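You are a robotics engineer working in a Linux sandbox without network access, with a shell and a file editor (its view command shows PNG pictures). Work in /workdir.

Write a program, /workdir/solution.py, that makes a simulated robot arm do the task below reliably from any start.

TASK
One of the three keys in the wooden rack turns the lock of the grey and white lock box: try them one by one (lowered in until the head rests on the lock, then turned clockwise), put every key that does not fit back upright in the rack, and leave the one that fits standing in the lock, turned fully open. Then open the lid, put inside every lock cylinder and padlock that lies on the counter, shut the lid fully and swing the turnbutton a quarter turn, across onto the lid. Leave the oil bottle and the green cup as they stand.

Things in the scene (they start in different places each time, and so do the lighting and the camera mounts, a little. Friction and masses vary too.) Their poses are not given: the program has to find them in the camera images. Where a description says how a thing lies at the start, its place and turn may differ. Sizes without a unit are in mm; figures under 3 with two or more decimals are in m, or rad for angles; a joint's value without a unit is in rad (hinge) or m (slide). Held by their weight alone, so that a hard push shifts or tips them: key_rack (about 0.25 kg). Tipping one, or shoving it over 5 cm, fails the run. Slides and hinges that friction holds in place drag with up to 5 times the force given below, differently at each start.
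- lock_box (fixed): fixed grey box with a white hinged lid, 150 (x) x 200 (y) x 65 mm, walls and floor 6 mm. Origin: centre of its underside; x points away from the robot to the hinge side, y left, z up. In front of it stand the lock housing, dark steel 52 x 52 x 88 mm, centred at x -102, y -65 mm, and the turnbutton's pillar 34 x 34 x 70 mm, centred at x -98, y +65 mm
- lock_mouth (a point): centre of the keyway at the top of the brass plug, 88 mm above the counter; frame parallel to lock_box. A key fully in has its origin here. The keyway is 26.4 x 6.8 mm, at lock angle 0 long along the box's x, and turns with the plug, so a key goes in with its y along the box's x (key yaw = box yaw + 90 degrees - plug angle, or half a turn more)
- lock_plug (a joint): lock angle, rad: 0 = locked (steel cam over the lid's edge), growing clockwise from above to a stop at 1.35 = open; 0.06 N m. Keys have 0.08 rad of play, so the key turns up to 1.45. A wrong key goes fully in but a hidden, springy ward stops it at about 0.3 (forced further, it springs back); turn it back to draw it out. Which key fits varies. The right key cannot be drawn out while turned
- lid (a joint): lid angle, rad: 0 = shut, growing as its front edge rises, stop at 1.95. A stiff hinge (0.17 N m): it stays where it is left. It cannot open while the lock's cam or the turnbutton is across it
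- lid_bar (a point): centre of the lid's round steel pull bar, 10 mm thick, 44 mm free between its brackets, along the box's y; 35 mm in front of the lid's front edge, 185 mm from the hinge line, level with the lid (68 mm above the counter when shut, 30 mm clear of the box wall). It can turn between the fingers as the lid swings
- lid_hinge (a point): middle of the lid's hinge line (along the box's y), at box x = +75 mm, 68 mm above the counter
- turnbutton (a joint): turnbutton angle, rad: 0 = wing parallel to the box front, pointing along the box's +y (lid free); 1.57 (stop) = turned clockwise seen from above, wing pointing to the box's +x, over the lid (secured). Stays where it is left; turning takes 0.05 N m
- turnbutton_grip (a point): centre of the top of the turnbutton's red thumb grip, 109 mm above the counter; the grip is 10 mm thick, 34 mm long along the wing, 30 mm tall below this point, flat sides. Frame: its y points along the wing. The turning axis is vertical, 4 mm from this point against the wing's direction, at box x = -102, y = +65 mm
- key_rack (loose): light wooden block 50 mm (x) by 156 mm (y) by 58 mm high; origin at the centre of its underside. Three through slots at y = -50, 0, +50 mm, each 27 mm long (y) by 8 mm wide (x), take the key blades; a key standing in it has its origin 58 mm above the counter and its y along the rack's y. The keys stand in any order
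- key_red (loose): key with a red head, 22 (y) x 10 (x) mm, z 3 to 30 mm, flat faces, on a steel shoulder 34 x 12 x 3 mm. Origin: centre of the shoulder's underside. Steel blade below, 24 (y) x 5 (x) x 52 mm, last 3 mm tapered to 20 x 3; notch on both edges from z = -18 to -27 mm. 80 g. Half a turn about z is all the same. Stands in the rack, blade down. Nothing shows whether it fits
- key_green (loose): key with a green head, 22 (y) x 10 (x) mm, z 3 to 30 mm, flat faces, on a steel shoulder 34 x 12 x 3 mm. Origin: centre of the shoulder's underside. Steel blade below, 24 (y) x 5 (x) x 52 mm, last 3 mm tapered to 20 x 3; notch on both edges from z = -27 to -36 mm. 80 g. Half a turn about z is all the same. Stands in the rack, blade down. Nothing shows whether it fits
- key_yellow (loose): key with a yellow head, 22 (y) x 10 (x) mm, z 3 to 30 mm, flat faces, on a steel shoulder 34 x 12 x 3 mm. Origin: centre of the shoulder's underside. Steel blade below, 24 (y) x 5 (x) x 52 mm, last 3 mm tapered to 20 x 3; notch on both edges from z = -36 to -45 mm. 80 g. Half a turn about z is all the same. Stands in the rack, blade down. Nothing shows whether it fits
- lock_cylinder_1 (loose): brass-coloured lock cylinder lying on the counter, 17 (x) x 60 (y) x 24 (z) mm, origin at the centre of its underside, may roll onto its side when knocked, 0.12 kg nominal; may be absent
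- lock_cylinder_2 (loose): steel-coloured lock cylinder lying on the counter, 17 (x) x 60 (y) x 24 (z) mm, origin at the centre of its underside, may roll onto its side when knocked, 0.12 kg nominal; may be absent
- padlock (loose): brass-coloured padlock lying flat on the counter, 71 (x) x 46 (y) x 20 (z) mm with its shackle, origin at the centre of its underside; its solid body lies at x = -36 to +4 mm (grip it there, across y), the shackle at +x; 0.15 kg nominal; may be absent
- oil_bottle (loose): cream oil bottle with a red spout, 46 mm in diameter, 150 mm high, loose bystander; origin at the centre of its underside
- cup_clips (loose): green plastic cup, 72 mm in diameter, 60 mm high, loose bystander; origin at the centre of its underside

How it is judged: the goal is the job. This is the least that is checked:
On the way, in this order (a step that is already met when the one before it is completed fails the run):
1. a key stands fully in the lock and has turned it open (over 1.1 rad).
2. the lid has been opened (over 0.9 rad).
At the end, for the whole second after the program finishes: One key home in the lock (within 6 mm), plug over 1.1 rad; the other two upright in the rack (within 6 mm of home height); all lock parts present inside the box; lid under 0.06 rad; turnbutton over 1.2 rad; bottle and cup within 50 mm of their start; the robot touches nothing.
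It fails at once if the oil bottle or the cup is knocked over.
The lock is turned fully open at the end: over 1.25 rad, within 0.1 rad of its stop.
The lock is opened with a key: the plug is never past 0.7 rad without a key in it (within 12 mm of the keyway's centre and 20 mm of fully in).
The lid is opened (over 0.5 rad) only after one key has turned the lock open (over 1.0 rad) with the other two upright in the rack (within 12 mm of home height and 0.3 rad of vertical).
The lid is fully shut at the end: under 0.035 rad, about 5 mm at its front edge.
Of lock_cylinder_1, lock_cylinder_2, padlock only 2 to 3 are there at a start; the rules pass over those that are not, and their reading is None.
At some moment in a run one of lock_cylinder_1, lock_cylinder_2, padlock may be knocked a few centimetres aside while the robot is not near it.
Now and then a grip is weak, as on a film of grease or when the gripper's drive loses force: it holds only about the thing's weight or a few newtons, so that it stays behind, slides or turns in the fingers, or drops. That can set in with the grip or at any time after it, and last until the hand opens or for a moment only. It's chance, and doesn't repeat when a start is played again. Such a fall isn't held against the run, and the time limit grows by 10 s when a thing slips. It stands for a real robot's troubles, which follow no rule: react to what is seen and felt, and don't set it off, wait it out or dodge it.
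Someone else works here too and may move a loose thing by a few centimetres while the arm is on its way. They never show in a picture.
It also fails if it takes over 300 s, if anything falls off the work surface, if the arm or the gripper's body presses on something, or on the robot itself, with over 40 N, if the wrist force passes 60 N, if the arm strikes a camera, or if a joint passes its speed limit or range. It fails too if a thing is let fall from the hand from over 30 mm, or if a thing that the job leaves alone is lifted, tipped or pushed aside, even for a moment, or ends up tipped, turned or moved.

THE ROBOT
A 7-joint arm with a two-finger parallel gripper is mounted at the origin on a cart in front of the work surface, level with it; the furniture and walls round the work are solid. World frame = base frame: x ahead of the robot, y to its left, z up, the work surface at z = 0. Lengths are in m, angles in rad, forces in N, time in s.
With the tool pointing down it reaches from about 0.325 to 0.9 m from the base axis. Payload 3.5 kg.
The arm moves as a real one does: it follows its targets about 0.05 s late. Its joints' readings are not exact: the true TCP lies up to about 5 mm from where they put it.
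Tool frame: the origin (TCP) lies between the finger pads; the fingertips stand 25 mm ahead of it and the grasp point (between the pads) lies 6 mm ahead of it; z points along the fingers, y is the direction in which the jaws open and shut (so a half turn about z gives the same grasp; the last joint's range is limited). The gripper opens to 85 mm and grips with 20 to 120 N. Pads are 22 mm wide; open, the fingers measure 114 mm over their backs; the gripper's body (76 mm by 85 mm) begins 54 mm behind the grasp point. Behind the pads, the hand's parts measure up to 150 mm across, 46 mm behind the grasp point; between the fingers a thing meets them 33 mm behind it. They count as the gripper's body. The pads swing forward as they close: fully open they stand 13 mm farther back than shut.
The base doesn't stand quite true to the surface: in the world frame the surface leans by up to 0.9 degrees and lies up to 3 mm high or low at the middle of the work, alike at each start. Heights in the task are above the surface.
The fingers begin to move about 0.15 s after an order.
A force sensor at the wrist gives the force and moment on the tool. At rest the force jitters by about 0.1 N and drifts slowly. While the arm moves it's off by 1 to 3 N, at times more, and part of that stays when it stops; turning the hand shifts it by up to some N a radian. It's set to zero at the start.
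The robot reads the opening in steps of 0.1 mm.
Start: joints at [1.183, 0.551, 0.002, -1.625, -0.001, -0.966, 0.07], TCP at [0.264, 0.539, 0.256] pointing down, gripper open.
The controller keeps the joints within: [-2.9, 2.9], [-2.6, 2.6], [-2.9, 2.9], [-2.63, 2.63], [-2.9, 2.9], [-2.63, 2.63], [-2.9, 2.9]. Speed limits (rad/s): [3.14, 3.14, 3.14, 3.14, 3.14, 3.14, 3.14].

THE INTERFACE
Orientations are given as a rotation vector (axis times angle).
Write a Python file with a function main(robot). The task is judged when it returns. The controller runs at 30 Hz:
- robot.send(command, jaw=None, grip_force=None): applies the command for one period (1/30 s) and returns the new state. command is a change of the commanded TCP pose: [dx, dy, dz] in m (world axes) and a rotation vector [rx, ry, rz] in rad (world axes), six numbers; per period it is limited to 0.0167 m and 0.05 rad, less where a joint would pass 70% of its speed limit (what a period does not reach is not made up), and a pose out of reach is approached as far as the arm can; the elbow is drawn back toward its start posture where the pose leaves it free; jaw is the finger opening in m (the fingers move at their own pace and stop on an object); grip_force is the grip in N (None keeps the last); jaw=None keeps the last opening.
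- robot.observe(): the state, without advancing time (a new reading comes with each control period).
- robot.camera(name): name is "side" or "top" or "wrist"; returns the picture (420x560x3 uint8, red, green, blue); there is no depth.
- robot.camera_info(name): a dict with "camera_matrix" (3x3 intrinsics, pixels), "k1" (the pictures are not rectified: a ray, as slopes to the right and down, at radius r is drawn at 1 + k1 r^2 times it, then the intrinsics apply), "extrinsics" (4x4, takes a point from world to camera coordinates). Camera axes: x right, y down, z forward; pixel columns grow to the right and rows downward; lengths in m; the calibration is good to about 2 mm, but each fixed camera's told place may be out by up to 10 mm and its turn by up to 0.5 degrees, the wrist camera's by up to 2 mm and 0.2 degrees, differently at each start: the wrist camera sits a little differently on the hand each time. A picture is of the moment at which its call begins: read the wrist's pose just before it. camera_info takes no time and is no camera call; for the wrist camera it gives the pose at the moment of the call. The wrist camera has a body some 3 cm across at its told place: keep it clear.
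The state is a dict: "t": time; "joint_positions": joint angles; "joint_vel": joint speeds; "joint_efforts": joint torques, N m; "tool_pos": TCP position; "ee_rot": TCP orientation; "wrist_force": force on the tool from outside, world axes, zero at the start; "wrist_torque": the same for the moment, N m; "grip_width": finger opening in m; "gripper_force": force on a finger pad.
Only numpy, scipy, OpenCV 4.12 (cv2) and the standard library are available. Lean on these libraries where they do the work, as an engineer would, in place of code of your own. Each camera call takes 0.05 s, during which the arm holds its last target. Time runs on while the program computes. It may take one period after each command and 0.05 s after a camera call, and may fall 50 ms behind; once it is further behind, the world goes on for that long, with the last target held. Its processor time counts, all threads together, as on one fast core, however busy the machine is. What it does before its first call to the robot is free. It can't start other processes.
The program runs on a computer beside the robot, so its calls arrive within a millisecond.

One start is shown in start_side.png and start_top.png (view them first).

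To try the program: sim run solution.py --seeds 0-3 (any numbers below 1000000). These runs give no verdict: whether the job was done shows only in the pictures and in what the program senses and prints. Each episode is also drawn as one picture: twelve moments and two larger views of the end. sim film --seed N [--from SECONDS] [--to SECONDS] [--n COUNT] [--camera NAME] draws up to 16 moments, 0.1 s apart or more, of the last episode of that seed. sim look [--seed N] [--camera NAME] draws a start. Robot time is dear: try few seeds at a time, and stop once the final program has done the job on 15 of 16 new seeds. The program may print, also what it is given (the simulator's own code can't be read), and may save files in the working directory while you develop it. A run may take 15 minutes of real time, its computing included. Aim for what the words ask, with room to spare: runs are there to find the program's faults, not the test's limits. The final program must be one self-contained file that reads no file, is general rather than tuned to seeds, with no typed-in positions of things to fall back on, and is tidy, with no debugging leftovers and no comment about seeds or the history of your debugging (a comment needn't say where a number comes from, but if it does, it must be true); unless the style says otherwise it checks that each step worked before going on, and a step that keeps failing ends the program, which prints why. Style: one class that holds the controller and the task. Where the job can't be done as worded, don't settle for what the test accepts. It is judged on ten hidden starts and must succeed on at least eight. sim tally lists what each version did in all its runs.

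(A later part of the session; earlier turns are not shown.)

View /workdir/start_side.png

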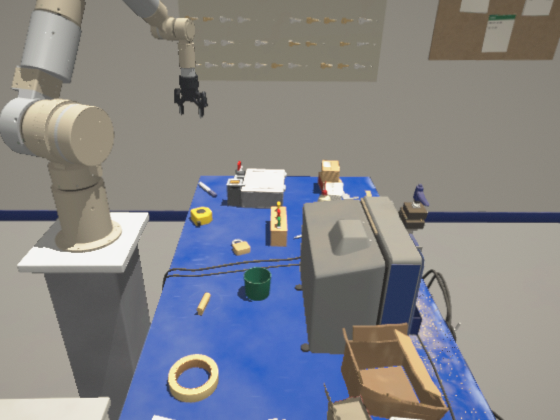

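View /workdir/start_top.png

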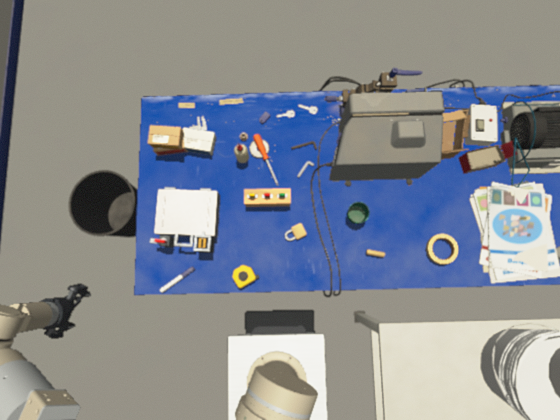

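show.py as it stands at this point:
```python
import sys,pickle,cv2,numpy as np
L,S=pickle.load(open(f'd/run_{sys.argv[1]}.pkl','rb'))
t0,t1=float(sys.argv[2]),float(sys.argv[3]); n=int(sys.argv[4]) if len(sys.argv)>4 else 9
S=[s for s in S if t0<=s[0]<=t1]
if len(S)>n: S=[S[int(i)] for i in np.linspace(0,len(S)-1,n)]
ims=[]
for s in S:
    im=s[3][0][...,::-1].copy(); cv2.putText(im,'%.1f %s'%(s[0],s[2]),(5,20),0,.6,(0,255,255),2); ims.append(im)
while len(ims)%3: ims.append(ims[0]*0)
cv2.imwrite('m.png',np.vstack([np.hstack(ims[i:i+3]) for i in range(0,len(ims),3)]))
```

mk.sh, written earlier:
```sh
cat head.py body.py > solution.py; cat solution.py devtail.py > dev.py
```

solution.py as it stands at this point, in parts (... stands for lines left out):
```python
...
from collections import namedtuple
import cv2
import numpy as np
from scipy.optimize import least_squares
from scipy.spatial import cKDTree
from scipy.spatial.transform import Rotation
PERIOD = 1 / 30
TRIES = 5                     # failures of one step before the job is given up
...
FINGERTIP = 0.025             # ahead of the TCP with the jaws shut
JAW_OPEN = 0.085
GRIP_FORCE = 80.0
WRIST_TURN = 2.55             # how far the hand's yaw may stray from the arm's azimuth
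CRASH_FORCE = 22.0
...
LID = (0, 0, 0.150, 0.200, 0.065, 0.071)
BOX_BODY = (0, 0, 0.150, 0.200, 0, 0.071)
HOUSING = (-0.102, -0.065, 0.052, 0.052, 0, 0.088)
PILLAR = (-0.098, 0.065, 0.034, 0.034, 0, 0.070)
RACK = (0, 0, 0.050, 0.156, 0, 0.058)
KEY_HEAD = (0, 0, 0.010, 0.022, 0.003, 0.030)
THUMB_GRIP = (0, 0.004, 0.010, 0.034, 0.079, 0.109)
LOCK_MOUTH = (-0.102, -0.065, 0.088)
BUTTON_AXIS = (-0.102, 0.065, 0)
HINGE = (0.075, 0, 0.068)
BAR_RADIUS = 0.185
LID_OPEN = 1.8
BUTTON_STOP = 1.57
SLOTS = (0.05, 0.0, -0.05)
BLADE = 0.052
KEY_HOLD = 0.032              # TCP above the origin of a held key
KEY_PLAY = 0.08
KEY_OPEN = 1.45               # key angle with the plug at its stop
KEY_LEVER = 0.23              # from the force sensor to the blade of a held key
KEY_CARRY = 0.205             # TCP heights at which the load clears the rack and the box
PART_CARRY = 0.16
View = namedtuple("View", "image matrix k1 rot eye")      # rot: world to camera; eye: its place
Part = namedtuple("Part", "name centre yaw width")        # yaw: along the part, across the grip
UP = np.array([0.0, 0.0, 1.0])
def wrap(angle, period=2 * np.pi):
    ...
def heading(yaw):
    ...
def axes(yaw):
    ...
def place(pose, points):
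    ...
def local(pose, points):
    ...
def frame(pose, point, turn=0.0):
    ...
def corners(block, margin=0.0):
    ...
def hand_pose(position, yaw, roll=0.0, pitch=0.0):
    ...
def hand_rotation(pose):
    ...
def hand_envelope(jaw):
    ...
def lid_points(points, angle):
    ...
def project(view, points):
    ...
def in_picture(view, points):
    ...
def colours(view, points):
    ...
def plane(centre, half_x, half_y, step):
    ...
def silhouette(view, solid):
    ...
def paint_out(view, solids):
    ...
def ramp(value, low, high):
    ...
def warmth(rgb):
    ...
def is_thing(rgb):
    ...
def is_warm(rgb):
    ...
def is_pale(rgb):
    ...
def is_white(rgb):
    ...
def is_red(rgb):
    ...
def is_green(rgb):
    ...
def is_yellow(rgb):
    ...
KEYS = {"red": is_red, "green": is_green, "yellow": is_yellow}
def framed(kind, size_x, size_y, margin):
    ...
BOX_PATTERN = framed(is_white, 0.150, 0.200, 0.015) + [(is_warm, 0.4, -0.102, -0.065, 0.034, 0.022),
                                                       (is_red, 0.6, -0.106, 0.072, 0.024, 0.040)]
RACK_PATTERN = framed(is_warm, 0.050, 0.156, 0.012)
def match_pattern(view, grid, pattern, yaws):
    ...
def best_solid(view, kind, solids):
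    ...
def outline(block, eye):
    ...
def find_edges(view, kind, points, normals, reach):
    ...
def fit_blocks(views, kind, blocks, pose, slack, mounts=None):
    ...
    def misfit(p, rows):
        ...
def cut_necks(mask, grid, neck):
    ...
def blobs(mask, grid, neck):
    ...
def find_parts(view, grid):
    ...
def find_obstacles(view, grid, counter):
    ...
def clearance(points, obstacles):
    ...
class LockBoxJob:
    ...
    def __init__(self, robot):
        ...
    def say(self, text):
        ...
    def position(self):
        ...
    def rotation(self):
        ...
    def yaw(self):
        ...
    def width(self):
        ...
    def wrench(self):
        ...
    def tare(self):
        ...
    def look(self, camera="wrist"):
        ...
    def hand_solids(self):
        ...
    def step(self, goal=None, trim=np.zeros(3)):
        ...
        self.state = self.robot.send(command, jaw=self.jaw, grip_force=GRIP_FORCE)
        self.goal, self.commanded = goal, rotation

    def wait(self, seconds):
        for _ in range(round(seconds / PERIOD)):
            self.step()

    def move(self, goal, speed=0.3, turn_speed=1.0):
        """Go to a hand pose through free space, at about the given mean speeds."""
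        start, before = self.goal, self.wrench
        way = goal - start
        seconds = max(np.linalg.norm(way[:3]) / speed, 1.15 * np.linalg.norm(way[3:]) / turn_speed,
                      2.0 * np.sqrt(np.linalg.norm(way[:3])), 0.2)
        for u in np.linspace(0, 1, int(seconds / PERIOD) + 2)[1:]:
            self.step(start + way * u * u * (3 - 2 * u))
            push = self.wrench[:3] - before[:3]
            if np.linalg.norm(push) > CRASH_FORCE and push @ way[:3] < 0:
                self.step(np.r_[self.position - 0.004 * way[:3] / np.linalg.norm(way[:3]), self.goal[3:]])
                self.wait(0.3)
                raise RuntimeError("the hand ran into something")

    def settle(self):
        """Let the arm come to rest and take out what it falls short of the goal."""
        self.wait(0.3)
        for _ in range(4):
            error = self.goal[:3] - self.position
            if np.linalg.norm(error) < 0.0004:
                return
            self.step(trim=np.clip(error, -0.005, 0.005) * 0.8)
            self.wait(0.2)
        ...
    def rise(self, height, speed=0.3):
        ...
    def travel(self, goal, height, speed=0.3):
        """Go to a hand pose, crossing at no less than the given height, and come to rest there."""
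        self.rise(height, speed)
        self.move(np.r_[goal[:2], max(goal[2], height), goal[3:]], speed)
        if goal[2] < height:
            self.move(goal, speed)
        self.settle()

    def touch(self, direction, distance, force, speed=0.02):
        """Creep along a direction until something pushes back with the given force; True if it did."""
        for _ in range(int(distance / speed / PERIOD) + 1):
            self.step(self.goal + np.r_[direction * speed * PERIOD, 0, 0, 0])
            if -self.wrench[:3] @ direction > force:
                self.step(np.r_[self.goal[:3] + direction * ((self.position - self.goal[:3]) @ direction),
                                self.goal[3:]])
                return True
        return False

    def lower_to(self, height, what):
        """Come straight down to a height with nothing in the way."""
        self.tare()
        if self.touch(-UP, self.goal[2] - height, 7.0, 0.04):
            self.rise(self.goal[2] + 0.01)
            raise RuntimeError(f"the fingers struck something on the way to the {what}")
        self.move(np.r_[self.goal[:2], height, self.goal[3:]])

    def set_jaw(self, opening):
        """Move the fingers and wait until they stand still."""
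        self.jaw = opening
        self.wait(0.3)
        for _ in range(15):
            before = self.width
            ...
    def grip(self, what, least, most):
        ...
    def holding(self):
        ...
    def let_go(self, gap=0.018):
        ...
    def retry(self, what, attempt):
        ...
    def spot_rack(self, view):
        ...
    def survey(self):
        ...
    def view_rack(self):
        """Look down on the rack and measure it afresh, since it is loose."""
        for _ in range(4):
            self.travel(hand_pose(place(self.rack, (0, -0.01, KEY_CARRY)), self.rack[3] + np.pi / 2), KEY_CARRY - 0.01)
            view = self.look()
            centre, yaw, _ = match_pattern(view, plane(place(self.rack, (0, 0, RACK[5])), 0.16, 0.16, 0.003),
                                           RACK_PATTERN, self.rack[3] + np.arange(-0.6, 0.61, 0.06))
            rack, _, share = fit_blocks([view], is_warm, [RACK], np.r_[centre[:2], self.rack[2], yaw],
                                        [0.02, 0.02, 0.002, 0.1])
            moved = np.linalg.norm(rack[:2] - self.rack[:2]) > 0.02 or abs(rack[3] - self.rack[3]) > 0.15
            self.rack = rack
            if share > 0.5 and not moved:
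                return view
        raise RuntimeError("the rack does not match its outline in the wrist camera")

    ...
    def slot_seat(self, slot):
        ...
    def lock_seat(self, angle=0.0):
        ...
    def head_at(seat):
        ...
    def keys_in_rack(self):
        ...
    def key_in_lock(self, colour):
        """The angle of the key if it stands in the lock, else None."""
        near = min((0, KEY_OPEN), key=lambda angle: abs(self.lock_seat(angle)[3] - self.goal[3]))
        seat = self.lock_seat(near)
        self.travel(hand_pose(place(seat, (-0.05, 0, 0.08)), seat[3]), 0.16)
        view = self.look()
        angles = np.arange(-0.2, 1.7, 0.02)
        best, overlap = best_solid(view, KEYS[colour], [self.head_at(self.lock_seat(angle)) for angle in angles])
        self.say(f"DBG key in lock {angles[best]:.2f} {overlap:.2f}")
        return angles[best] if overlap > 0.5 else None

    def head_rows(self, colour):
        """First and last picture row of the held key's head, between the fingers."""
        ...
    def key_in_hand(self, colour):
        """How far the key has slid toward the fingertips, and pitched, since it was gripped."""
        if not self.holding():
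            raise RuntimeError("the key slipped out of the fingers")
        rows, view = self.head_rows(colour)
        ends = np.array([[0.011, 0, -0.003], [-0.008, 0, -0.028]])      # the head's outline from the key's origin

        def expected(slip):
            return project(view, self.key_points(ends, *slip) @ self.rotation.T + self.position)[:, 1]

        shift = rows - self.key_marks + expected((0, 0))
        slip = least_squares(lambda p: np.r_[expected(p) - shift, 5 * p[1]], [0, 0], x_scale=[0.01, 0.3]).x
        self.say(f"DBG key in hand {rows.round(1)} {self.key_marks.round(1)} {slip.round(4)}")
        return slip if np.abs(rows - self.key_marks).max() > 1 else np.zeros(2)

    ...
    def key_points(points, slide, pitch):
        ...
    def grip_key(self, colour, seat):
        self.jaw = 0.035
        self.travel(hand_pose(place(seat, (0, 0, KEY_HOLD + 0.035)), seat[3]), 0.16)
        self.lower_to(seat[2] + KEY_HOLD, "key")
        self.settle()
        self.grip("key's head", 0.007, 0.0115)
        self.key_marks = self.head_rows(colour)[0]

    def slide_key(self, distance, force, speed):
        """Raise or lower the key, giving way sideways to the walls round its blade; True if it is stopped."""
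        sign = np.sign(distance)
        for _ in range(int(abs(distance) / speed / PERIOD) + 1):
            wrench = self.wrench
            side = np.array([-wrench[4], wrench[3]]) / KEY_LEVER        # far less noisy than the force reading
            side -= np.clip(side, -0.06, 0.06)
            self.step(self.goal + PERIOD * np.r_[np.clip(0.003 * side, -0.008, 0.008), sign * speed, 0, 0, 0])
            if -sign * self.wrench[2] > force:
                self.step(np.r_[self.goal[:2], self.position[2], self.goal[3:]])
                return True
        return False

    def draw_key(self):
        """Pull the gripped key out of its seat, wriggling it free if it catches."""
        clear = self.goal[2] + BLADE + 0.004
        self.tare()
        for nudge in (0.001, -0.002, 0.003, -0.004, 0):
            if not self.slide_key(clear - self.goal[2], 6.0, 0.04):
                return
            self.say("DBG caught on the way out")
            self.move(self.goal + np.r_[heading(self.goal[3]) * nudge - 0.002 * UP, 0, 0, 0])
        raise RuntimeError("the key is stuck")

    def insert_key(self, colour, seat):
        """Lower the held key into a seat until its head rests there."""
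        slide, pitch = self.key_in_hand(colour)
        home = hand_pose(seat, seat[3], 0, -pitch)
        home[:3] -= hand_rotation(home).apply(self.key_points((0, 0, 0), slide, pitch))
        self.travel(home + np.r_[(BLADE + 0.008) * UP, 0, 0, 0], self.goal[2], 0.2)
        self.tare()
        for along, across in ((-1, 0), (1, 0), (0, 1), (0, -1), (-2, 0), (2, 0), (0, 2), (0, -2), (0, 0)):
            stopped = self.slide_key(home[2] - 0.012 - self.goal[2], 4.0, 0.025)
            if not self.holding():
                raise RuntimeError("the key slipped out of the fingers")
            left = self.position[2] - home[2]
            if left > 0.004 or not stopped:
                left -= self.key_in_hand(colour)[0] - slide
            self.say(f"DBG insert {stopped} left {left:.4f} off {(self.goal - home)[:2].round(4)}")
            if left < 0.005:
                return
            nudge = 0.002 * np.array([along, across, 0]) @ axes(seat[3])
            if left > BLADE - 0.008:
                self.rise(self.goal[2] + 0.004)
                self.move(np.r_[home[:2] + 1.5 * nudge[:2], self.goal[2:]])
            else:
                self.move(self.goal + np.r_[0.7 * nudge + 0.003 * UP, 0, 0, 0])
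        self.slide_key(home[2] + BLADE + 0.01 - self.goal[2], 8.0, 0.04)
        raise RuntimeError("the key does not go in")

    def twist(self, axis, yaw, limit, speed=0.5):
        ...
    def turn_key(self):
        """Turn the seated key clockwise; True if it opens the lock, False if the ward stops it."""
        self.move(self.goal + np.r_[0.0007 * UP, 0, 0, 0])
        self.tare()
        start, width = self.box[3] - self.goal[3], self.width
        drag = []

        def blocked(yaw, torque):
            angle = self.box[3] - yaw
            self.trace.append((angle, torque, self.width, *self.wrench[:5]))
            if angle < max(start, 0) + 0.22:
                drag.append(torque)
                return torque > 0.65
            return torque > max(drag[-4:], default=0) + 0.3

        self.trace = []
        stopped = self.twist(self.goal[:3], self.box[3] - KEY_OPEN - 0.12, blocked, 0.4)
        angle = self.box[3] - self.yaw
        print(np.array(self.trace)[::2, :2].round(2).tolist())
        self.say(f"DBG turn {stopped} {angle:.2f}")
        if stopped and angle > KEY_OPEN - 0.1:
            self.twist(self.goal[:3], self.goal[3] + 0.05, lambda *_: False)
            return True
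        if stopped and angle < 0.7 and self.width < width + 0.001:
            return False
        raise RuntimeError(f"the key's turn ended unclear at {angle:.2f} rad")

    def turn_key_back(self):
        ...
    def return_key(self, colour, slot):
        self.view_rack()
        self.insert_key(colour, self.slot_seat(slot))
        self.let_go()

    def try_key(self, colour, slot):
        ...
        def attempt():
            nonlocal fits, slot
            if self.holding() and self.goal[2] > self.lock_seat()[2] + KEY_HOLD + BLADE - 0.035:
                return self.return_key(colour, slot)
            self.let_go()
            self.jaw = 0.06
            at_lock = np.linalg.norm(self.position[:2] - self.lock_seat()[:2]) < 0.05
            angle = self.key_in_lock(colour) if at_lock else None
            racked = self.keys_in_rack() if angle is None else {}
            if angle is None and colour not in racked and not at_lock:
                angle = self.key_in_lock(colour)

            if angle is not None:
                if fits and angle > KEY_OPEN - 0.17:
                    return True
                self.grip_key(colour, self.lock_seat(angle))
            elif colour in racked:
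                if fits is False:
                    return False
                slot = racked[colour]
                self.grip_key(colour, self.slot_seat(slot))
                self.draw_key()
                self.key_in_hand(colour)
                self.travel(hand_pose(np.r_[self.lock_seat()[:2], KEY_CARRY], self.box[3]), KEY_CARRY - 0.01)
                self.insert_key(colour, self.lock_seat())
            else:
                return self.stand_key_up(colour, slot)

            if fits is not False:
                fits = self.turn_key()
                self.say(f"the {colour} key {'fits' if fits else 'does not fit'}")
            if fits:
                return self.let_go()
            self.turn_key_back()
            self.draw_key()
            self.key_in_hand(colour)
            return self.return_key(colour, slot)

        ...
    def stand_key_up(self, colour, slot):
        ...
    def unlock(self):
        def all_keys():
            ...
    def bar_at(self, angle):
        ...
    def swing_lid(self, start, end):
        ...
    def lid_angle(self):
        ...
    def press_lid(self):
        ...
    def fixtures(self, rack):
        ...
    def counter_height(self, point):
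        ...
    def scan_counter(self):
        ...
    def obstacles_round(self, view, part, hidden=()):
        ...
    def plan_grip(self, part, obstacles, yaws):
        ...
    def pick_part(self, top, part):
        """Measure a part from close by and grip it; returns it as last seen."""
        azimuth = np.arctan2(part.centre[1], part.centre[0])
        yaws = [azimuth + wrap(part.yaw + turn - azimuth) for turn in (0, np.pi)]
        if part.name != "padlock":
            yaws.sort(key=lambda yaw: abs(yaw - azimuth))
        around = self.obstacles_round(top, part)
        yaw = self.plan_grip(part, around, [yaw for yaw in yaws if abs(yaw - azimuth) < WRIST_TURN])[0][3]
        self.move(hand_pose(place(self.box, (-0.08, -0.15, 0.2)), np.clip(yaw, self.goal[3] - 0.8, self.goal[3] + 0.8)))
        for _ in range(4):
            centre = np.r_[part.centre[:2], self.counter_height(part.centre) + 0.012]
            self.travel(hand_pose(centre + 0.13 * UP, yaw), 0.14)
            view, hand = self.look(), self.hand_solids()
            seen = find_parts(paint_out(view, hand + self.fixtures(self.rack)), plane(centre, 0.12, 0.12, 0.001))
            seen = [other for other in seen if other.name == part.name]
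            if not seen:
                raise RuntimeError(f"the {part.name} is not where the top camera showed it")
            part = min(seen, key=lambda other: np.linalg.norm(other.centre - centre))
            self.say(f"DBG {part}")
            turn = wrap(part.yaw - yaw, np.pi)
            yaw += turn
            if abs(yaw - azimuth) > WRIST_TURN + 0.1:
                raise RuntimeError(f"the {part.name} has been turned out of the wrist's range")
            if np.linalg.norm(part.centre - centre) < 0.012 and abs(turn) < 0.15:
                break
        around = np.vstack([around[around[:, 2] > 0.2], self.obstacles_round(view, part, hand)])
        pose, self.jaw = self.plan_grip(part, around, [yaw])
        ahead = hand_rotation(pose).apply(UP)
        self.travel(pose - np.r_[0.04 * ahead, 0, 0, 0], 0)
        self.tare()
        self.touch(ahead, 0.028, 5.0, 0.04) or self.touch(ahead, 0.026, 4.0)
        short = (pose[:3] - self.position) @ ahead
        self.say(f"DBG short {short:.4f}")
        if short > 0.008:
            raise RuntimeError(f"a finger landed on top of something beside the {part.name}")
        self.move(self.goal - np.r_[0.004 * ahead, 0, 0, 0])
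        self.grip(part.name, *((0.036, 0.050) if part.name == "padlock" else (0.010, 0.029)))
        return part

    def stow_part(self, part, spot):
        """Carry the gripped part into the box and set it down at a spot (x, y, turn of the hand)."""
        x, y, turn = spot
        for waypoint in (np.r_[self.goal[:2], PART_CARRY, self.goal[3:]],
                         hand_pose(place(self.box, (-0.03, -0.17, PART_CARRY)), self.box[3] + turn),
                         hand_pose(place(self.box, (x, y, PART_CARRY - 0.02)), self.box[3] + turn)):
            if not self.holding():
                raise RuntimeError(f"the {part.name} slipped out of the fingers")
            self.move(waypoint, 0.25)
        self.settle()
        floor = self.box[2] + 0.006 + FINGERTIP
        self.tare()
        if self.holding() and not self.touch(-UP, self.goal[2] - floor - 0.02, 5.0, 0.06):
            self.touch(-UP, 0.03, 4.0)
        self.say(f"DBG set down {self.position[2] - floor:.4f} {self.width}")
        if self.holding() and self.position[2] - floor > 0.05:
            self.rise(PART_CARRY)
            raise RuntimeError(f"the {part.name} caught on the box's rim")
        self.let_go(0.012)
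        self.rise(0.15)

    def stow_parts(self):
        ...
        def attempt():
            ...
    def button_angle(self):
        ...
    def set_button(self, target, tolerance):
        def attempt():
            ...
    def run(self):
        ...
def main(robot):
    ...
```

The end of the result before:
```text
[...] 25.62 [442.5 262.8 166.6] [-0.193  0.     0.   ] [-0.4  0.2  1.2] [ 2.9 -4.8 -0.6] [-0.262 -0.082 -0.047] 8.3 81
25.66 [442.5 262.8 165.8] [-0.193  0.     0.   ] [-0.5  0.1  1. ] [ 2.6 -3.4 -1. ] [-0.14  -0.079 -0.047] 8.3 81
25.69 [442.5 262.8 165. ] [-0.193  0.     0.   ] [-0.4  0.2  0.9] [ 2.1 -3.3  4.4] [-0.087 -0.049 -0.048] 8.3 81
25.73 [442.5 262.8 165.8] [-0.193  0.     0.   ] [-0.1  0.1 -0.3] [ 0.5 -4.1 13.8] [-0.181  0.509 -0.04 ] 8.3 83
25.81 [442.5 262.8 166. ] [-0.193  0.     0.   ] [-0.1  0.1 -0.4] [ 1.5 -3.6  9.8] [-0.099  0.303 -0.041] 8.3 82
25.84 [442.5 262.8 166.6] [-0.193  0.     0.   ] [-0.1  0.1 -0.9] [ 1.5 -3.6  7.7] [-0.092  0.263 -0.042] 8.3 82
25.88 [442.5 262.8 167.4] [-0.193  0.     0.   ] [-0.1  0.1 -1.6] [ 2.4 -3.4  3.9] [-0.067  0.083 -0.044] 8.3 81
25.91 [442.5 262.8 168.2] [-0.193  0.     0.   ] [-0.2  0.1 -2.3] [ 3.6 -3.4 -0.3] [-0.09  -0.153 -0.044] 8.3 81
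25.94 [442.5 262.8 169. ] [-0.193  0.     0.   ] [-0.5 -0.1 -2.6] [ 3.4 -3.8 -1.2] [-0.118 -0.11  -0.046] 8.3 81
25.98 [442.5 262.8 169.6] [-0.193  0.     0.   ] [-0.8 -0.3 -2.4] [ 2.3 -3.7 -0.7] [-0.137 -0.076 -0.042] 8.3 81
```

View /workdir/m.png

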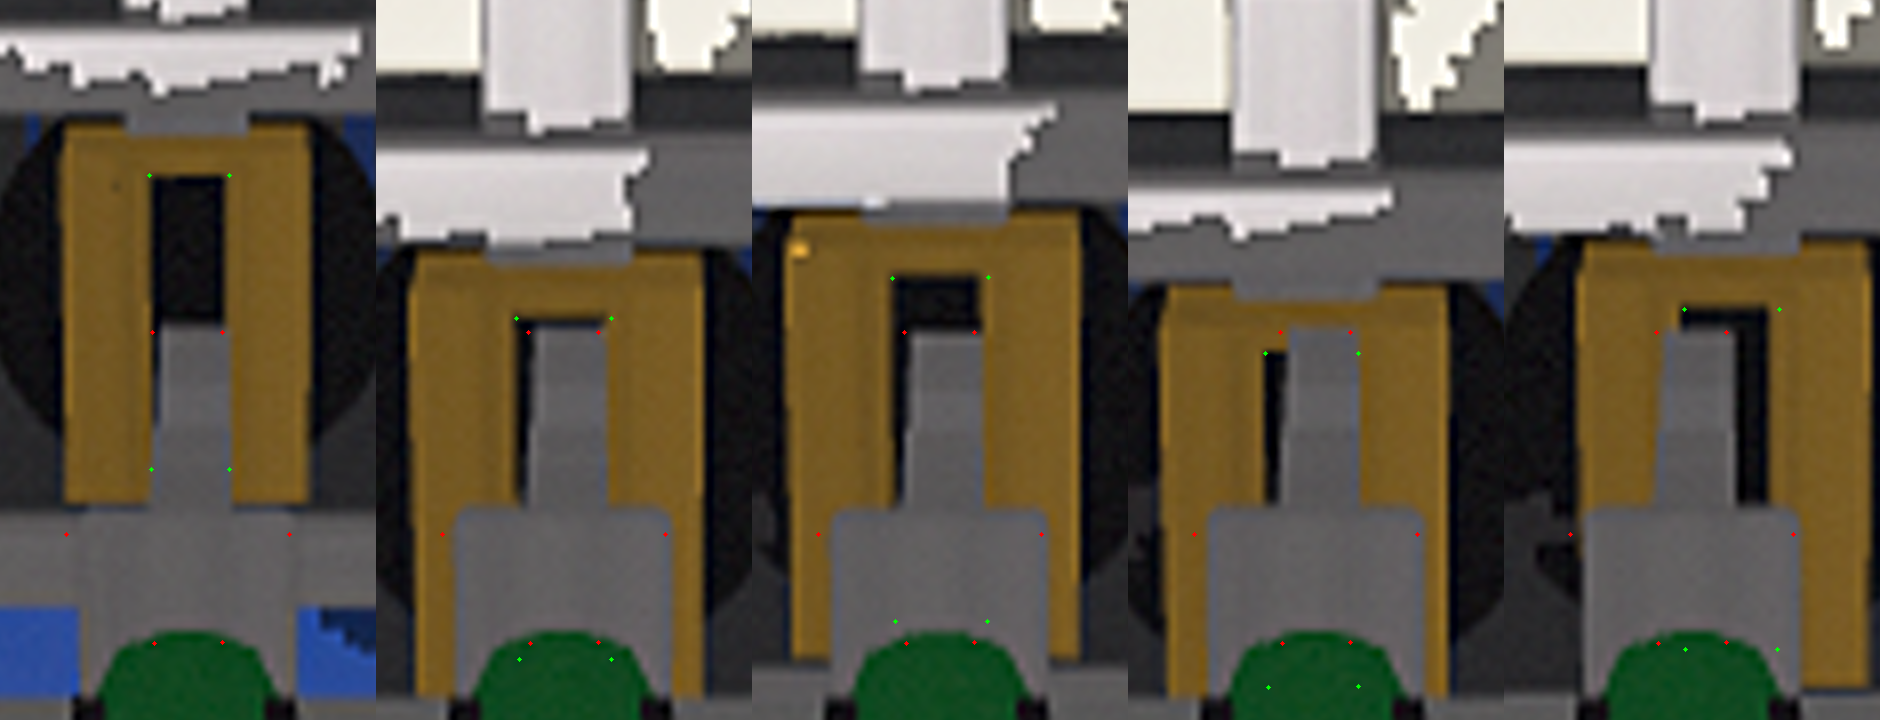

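```bash
cd /workdir; cat > ed.py <<'E'
import re
def sub(f,old,new):
    s=open(f).read(); assert s.count(old)==1,(s.count(old),old); open(f,'w').write(s.replace(old,new))
def meth(f,name,new):
    s=open(f).read()
    m=re.search(r'(    @\w+\n)?    def %s\(.*?(?=\n    (def |@|# ---)|\n\ndef )'%name,s,re.S); assert m,name
    open(f,'w').write(s[:m.start()]+new.strip('\n')+'\n'+s[m.end():])
E
cat > p.py <<'E'
from ed import *
B='body.py'
meth(B,'move','''
    def move(self, goal, speed=0.3, turn_speed=1.0):
        """Go to a hand pose through free space, at no more than the given mean speeds."""
        start, way = self.goal, goal - self.goal
        limit = max(CRASH_FORCE, np.linalg.norm(self.wrench[:3]) + 10)
        seconds = max(np.linalg.norm(way[:3]) / speed, 1.15 * np.linalg.norm(way[3:]) / turn_speed,
                      2.0 * np.sqrt(np.linalg.norm(way[:3])), 0.2)
        for u in np.linspace(0, 1, int(seconds / PERIOD) + 2)[1:]:
            self.step(start + way * u * u * (3 - 2 * u))
            force = self.wrench[:3]
            if np.linalg.norm(force) > limit:
                self.step(np.r_[self.position + 0.004 * force / np.linalg.norm(force), self.goal[3:]])
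                self.wait(0.3)
                raise RuntimeError("the hand ran into something")

    def shift(self, offset):
        self.step(self.goal + np.r_[offset, 0, 0, 0])
''')
meth(B,'touch','''
    def touch(self, direction, distance, force, speed=0.02):
        """Creep along a direction until something pushes back with the given force; True if it did."""
        for _ in range(int(distance / speed / PERIOD) + 1):
            self.shift(direction * speed * PERIOD)
            if -self.wrench[:3] @ direction > force:
                self.ease_off(direction)
                return True
        return False

    def ease_off(self, direction):
        """Back away from a contact just made, until it carries next to no force."""
        self.shift(direction * ((self.position - self.goal[:3]) @ direction))
        self.wait(0.1)
        for _ in range(20):
            if -self.wrench[:3] @ direction < 2.5:
                return
            self.shift(-0.00015 * direction)
''')
sub(B,'7.0, 0.04):','7.0, 0.03):')
meth(B,'head_rows','''
    def measure_head(self, view, colour):
        """First row, last row and middle column of the held key's head in a wrist view."""
        column, row = np.rint(project(view, self.position + 0.015 * self.rotation[:, 2])).astype(int)
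        seen = KEYS[colour](view.image[:, column - 25:column + 26].astype(np.float32))
        strip = seen[:, 22:29].mean(1)
        runs = cv2.connectedComponents((strip[:, None] > 0.3).astype(np.uint8))[1][:, 0]
        near = runs[row - 30:row + 10]
        if not near.any():
            raise RuntimeError("the key is not between the fingers")
        first, last = np.flatnonzero(runs == np.bincount(near[near > 0]).argmax())[[0, -1]]
        across = seen[first + 8:first + 30].sum(0) + 1e-9
        return np.array([first + 1 - strip[first - 1:first + 1].sum(), last - 1 + strip[last:last + 2].sum(),
                         column + np.average(np.arange(-25, 26), weights=across)])
''')
sub(B,'rows, view = self.head_rows(colour)','view = self.look()\n        rows = self.measure_head(view, colour)[:2]')
sub(B,'''        self.key_marks = self.head_rows(colour)[0]
''','''        view = self.look()
        marks = self.measure_head(view, colour)
        self.key_marks = marks[:2]
        # The jaws centre the head, so its column shows what is left of the camera's sideways offset.
        middle = self.position + 0.02 * self.rotation[:, 2]
        aside = (project(view, middle)[0] - marks[2]) * (view.rot @ (middle - view.eye))[2] / view.matrix[0, 0]
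        self.camera_shift["wrist"][1] += np.clip(aside, -0.0015, 0.0015)
        self.say(f"DBG aside {aside:.4f}")
''')
sub(B,'''            self.step(self.goal + PERIOD * np.r_[np.clip(0.003 * side, -0.008, 0.008), sign * speed, 0, 0, 0])
            if -sign * self.wrench[2] > force:
                self.step(np.r_[self.goal[:2], self.position[2], self.goal[3:]])
                return True
        return False
''','''            self.shift(PERIOD * np.r_[np.clip(0.003 * side, -0.008, 0.008), sign * speed])
            if -sign * self.wrench[2] > force:
                self.ease_off(sign * UP)
                return True
        return False

    def wriggle_key(self, sign):
        """Spiral outward while pressing (sign -1) or pulling (+1) lightly; True once the key moves on."""
        start = self.goal[:3].copy()
        for turns in np.arange(0, 5, PERIOD):
            resisted = -sign * self.wrench[2]
            onward = 0.006 if resisted < 1.5 else 0.0004 * (3.0 - resisted)
            around = start + 0.001 * turns * heading(2 * np.pi * turns)
            self.step(np.r_[around[:2], self.goal[2] + sign * onward * PERIOD, self.goal[3:]])
            if sign * (self.position[2] - start[2]) > 0.0015:
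                self.say(f"DBG wriggle {turns:.2f} {around-start}")
                return True
        self.move(np.r_[start - sign * 0.001 * UP, self.goal[3:]])
        return False
''')
meth(B,'draw_key','''
    def draw_key(self):
        """Pull the gripped key out of its seat, wriggling it free if it catches."""
        clear = self.goal[2] + BLADE + 0.004
        for _ in range(4):
            if not self.slide_key(clear - self.goal[2], 5.0, 0.03):
                return
            self.say("DBG caught on the way out")
            if not self.wriggle_key(1):
                break
        raise RuntimeError("the key is stuck")
''')
meth(B,'insert_key','''
    def insert_key(self, colour, slot=None):
        """Lower the held key into a slot of the rack, or else into the lock, until its head rests there."""
        seat = self.lock_seat() if slot is None else self.slot_seat(slot)
        for refined in (False, True):
            slide, pitch = self.key_in_hand(colour)
            home = hand_pose(seat, seat[3], 0, -pitch)
            home[:3] -= hand_rotation(home).apply(self.key_points((0, 0, 0), slide, pitch))
            self.travel(home + np.r_[(BLADE + 0.007) * UP, 0, 0, 0], self.goal[2], 0.2)
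            if refined:
                break
            # Measured from this very pose, the seat is free of the arm's own position error.
            view, slack = paint_out(self.look(), self.hand_solids()[:0]), [0.001, 0.001, 1e-5, 0.003]
            old = seat
            if slot is None:
                seat = frame(fit_blocks([view], is_thing, [LID, HOUSING], self.box, slack)[0], LOCK_MOUTH)
            else:
                seat = frame(fit_blocks([view], is_warm, [RACK], self.rack, slack)[0], (0, slot, RACK[5]), np.pi / 2)
            self.say(f"DBG seat {local(old, seat[:3])} {seat[3]-old[3]:.3f}")
        self.tare()
        for _ in range(6):
            stopped = self.slide_key(home[2] - 0.012 - self.goal[2], 4.0, 0.02)
            left = self.position[2] - home[2] - (self.key_in_hand(colour)[0] - slide)
            self.say(f"DBG insert {stopped} left {left:.4f} off {local(seat, self.goal[:3])[:2].round(4)}")
            if left < 0.005:
                return
            if not self.wriggle_key(-1):
                break
        self.slide_key(home[2] + BLADE + 0.01 - self.goal[2], 8.0, 0.03)
        raise RuntimeError("the key does not go in")
''')
sub(B,'self.insert_key(colour, self.slot_seat(slot))','self.insert_key(colour, slot)')
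sub(B,'self.insert_key(colour, self.lock_seat())','self.insert_key(colour)')
sub(B,'''        self.settle()
        self.grip("key's head"''','''        self.settle()
        self.tare()
        self.grip("key's head"''')
sub(B,'''        self.move(self.goal + np.r_[0.0007 * UP, 0, 0, 0])
        self.tare()
''','''        self.move(self.goal + np.r_[0.0004 * UP, 0, 0, 0])
''')
sub(B,'5.0, 0.06):','5.0, 0.04):')
sub(B,'0.028, 5.0, 0.04)','0.028, 5.0, 0.03)')
E
python3 p.py; sh mk.sh; sim run dev.py --seeds 0
```

```text
seed 0: ran (138.16 s, 0.71 s of it while the program computed)
  peaks (forces smoothed over 0.04 s; joint_speed as a share of its limit): {'wrist_N': 21.72, 'joint_speed': 0.48}; upsets: ['lock_cylinder_1 knocked at 52.8 s']
  printed:
    [  8.6 s] box at [ 0.5545  0.3041 -0.0045 -0.1934], camera offset [0.0017 0.0007], outline 0.57
    [ 17.7 s] DBG aside -0.0003
    [ 19.6 s] DBG key in hand [254.1 327.8] [254.1 327.9] [ 0.0001 -0.0018]
    [ 22.4 s] DBG key in hand [254.1 327.7] [254.1 327.9] [ 0.0001 -0.0035]
    [ 23.8 s] DBG seat [ 0.      0.0007 -0.    ] 0.000
    [ 23.9 s] DBG key in hand [254.1 327.7] [254.1 327.9] [ 0.0001 -0.0037]
    [ 26.0 s] DBG key in hand [254.1 327.7] [254.1 327.9] [ 0.0001 -0.0029]
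    [ 26.0 s] DBG insert True left 0.0418 off [-0.  0.]
    [ 26.8 s] DBG wriggle 0.67 [-0.0003 -0.0006  0.    ]
    [ 29.2 s] DBG key in hand [254.1 327.9] [254.1 327.9] [ 0.     -0.0006]
    [ 29.2 s] DBG insert True left 0.0016 off [-0.0009 -0.0002]
    [[0.0, 0.01], [0.02, 0.02], [0.05, 0.01], [0.08, 0.04], [0.1, 0.22], [0.13, 0.23], [0.15, 0.23], [0.18, 0.23], [0.21, 0.23], [0.23, 0.23], [0.26, 0.22], [0.29, 0.22], [0.31, 0.22], [0.34, 0.22], [0.37, 0.22], [0.39, 0.22], [0.42, 0.21], [0.45, 0.22], [0.47, 0.22], [0.5, 0.21], [0.53, 0.21], [0.55, 0.21], [0.58, 0.21], [0.61, 0.21], [0.63, 0.22], [0.66, 0.21], [0.69, 0.2], [0.71, 0.21], [0.74, 0.2], [0.77, 0.2], [0.79, 0.21], [0.82, 0.2], [0.85, 0.21], [0.87, 0.21], [0.9, 0.21], [0.93, 0.21], [0.95, 0.21], [0.98, 0.21], [1.01, 0.21], [1.03, 0.2], [1.06, 0.2], [1.09, 0.21], [1.11, 0.2], [1.14, 0.2], [1.17, 0.2], [1.19, 0.21], [1.22, 0.2], [1.25, 0.21], [1.27, 0.2], [1.3, 0.2], [1.33, 0.2], [1.35, 0.2], [1.38, 0.2], [1.41, 0.2], [1.43, 0.2], [1.46, 0.39]]
    [ 33.2 s] DBG turn True 1.47
    [ 33.3 s] the green key fits
    [ 35.1 s] DBG key in lock 1.46 0.80
    [[ 0.    2.44  1.57 -0.82  0.    0.    0.    0.    7.86  0.44 -0.05 -0.12]
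     [ 0.04 -4.03  4.82  0.7  -0.19  0.52  0.    0.    7.86 -0.27 -0.02 -2.73]
     [ 0.15 -6.9   4.19  1.76 -0.58  1.23  0.    0.    7.86 -1.62  0.22 -3.58]
     [ 0.32 -6.55  0.65  2.81 -0.03  1.67  0.03  0.    7.86 -3.25  0.67 -4.36]
     [ 0.53 -6.95 -2.64  6.16  2.2   1.62  0.57  0.01  7.86 -5.2   0.81 -4.52]
     [ 0.76 -8.41 -3.36  4.48  3.95  1.25  1.59  0.39  7.72 -7.52  0.73 -4.11]
     [ 1.   -8.14 -3.96  3.63  7.15  0.61  2.19  1.6   7.72 -9.15  0.97 -2.82]
     [ 1.24 -9.09 -1.99  2.42  6.94  0.21  2.46  3.38  7.72 -8.66  1.   -0.57]
     [ 1.45 -8.6  -0.65  2.31  8.73  0.17  2.61  5.45  7.58 -7.34  0.85  0.79]
     [ 1.62 -8.04  0.85  2.09  8.29  0.17  2.7   7.25  7.58 -5.86  0.57  1.31]
     [ 1.75 -8.11  2.    2.7   8.18  0.17  2.94  8.53  7.58 -4.38  0.09  1.21]
     [ 1.8  -8.05  1.98  2.79  6.04  0.18  3.12  9.54  7.44 -2.89 -0.34  0.51]]
    [ 52.9 s] on the counter: ['padlock', 'brass cylinder', 'steel cylinder']
    [ 52.9 s] DBG plan [0.463 0.056 0.027 1.03  0.    0.   ] gap 0.0283
    [ 56.2 s] DBG Part(name='padlock', centre=array([0.467 , 0.0539, 0.0113]), yaw=np.float64(1.0222469275758632), width=0.046)
    [ 56.2 s] DBG plan [0.467 0.054 0.026 1.022 0.    0.   ] gap 0.0300
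    [ 60.2 s] DBG short -0.0074
    [ 68.2 s] DBG set down 0.0023 0.044187000000000004
    [ 71.5 s] on the counter: ['brass cylinder', 'steel cylinder']
    [ 71.5 s] DBG plan [ 0.505 -0.298  0.032  0.661 -0.2    0.   ] gap 0.0176
    [ 75.1 s] DBG Part(name='steel cylinder', centre=array([ 0.5136, -0.2996,  0.0167]), yaw=np.float64(0.6747408906274568), width=0.017)
    [ 75.1 s] DBG plan [ 0.513 -0.298  0.034  0.675 -0.1    0.   ] gap 0.0141
    [ 78.7 s] DBG short -0.0058
    [ 86.7 s] DBG set down 0.0084 0.014157000000000001
    [ 90.4 s] on the counter: ['brass cylinder']
    [ 90.4 s] DBG plan [ 0.309 -0.35   0.027 -0.918  0.     0.   ] gap 0.0500
    [ 94.2 s] DBG Part(name='brass cylinder', centre=array([ 0.318 , -0.3476,  0.0175]), yaw=np.float64(-0.901157387025759), width=0.017)
    [ 94.2 s] DBG plan [ 0.318 -0.348  0.032 -0.901  0.     0.   ] gap 0.0500
    [ 98.1 s] DBG short -0.0071
    [106.9 s] DBG set down 0.0070 0.0143
    [110.4 s] on the counter: []
    [[ 1.8  -1.83 -0.4  -0.55 -1.24  0.    0.    0.    8.01 -0.61  0.3  -0.28]
     [ 1.76  3.18 -0.75  0.87 -4.78  0.    0.   -0.32  8.01  2.58 -0.38 -0.6 ]
     [ 1.64  5.6  -0.19  0.98 -5.06  0.    0.01 -1.23  8.01  4.13 -0.72  0.41]
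     [ 1.48  6.94  0.22  0.82 -0.64  0.    0.01 -2.06  8.01  6.72 -1.29  2.53]
     [ 1.27  7.67 -1.07  1.1   3.99  0.    0.01 -2.13  8.01  7.84 -1.62  5.1 ]
     [ 1.03  6.58 -1.51  0.04  2.49 -0.09  0.01 -1.67  8.01  7.27 -1.68  6.76]
     [ 0.79  6.64  0.87 -3.35 -1.51 -0.09 -0.05 -1.67  8.01  7.14 -1.88  8.14]
     [ 0.55  6.76  0.03 -4.86 -0.6  -0.09 -0.41 -1.67  8.01  5.49 -1.54  8.39]
     [ 0.34  7.17 -0.9  -3.98  0.04 -0.09 -1.17 -1.67  8.01  3.55 -0.78  7.76]
     [ 0.18  7.03 -1.65 -2.78  0.19 -0.1  -1.71 -1.67  8.01  1.89 -0.24  6.42]
     [ 0.06  6.54 -2.26 -2.68  0.1  -0.14 -1.97 -1.67  8.01  0.9   0.02  4.71]
     [ 0.02  6.86 -2.93 -2.79  0.05 -0.27 -2.26 -1.67  8.01  0.67  0.28  2.87]]
    [126.5 s] DBG lid gap 0.0009
    [128.5 s] DBG button 0.32 0.84
    [134.6 s] DBG [ 2.64 -1.9   1.21 -0.02 -0.16  0.07] 1.577614270275672
    [136.7 s] DBG button 1.56 0.86
    [136.7 s] done
    d/run_5544.pkl
seed 0 drawn, picture: /workdir/pics/film_25_0.png
1 run
```

View /workdir/pics/film_25_0.png

```bash
cd /workdir; python3 show.py 5544 34 140 12
```

View /workdir/m.png

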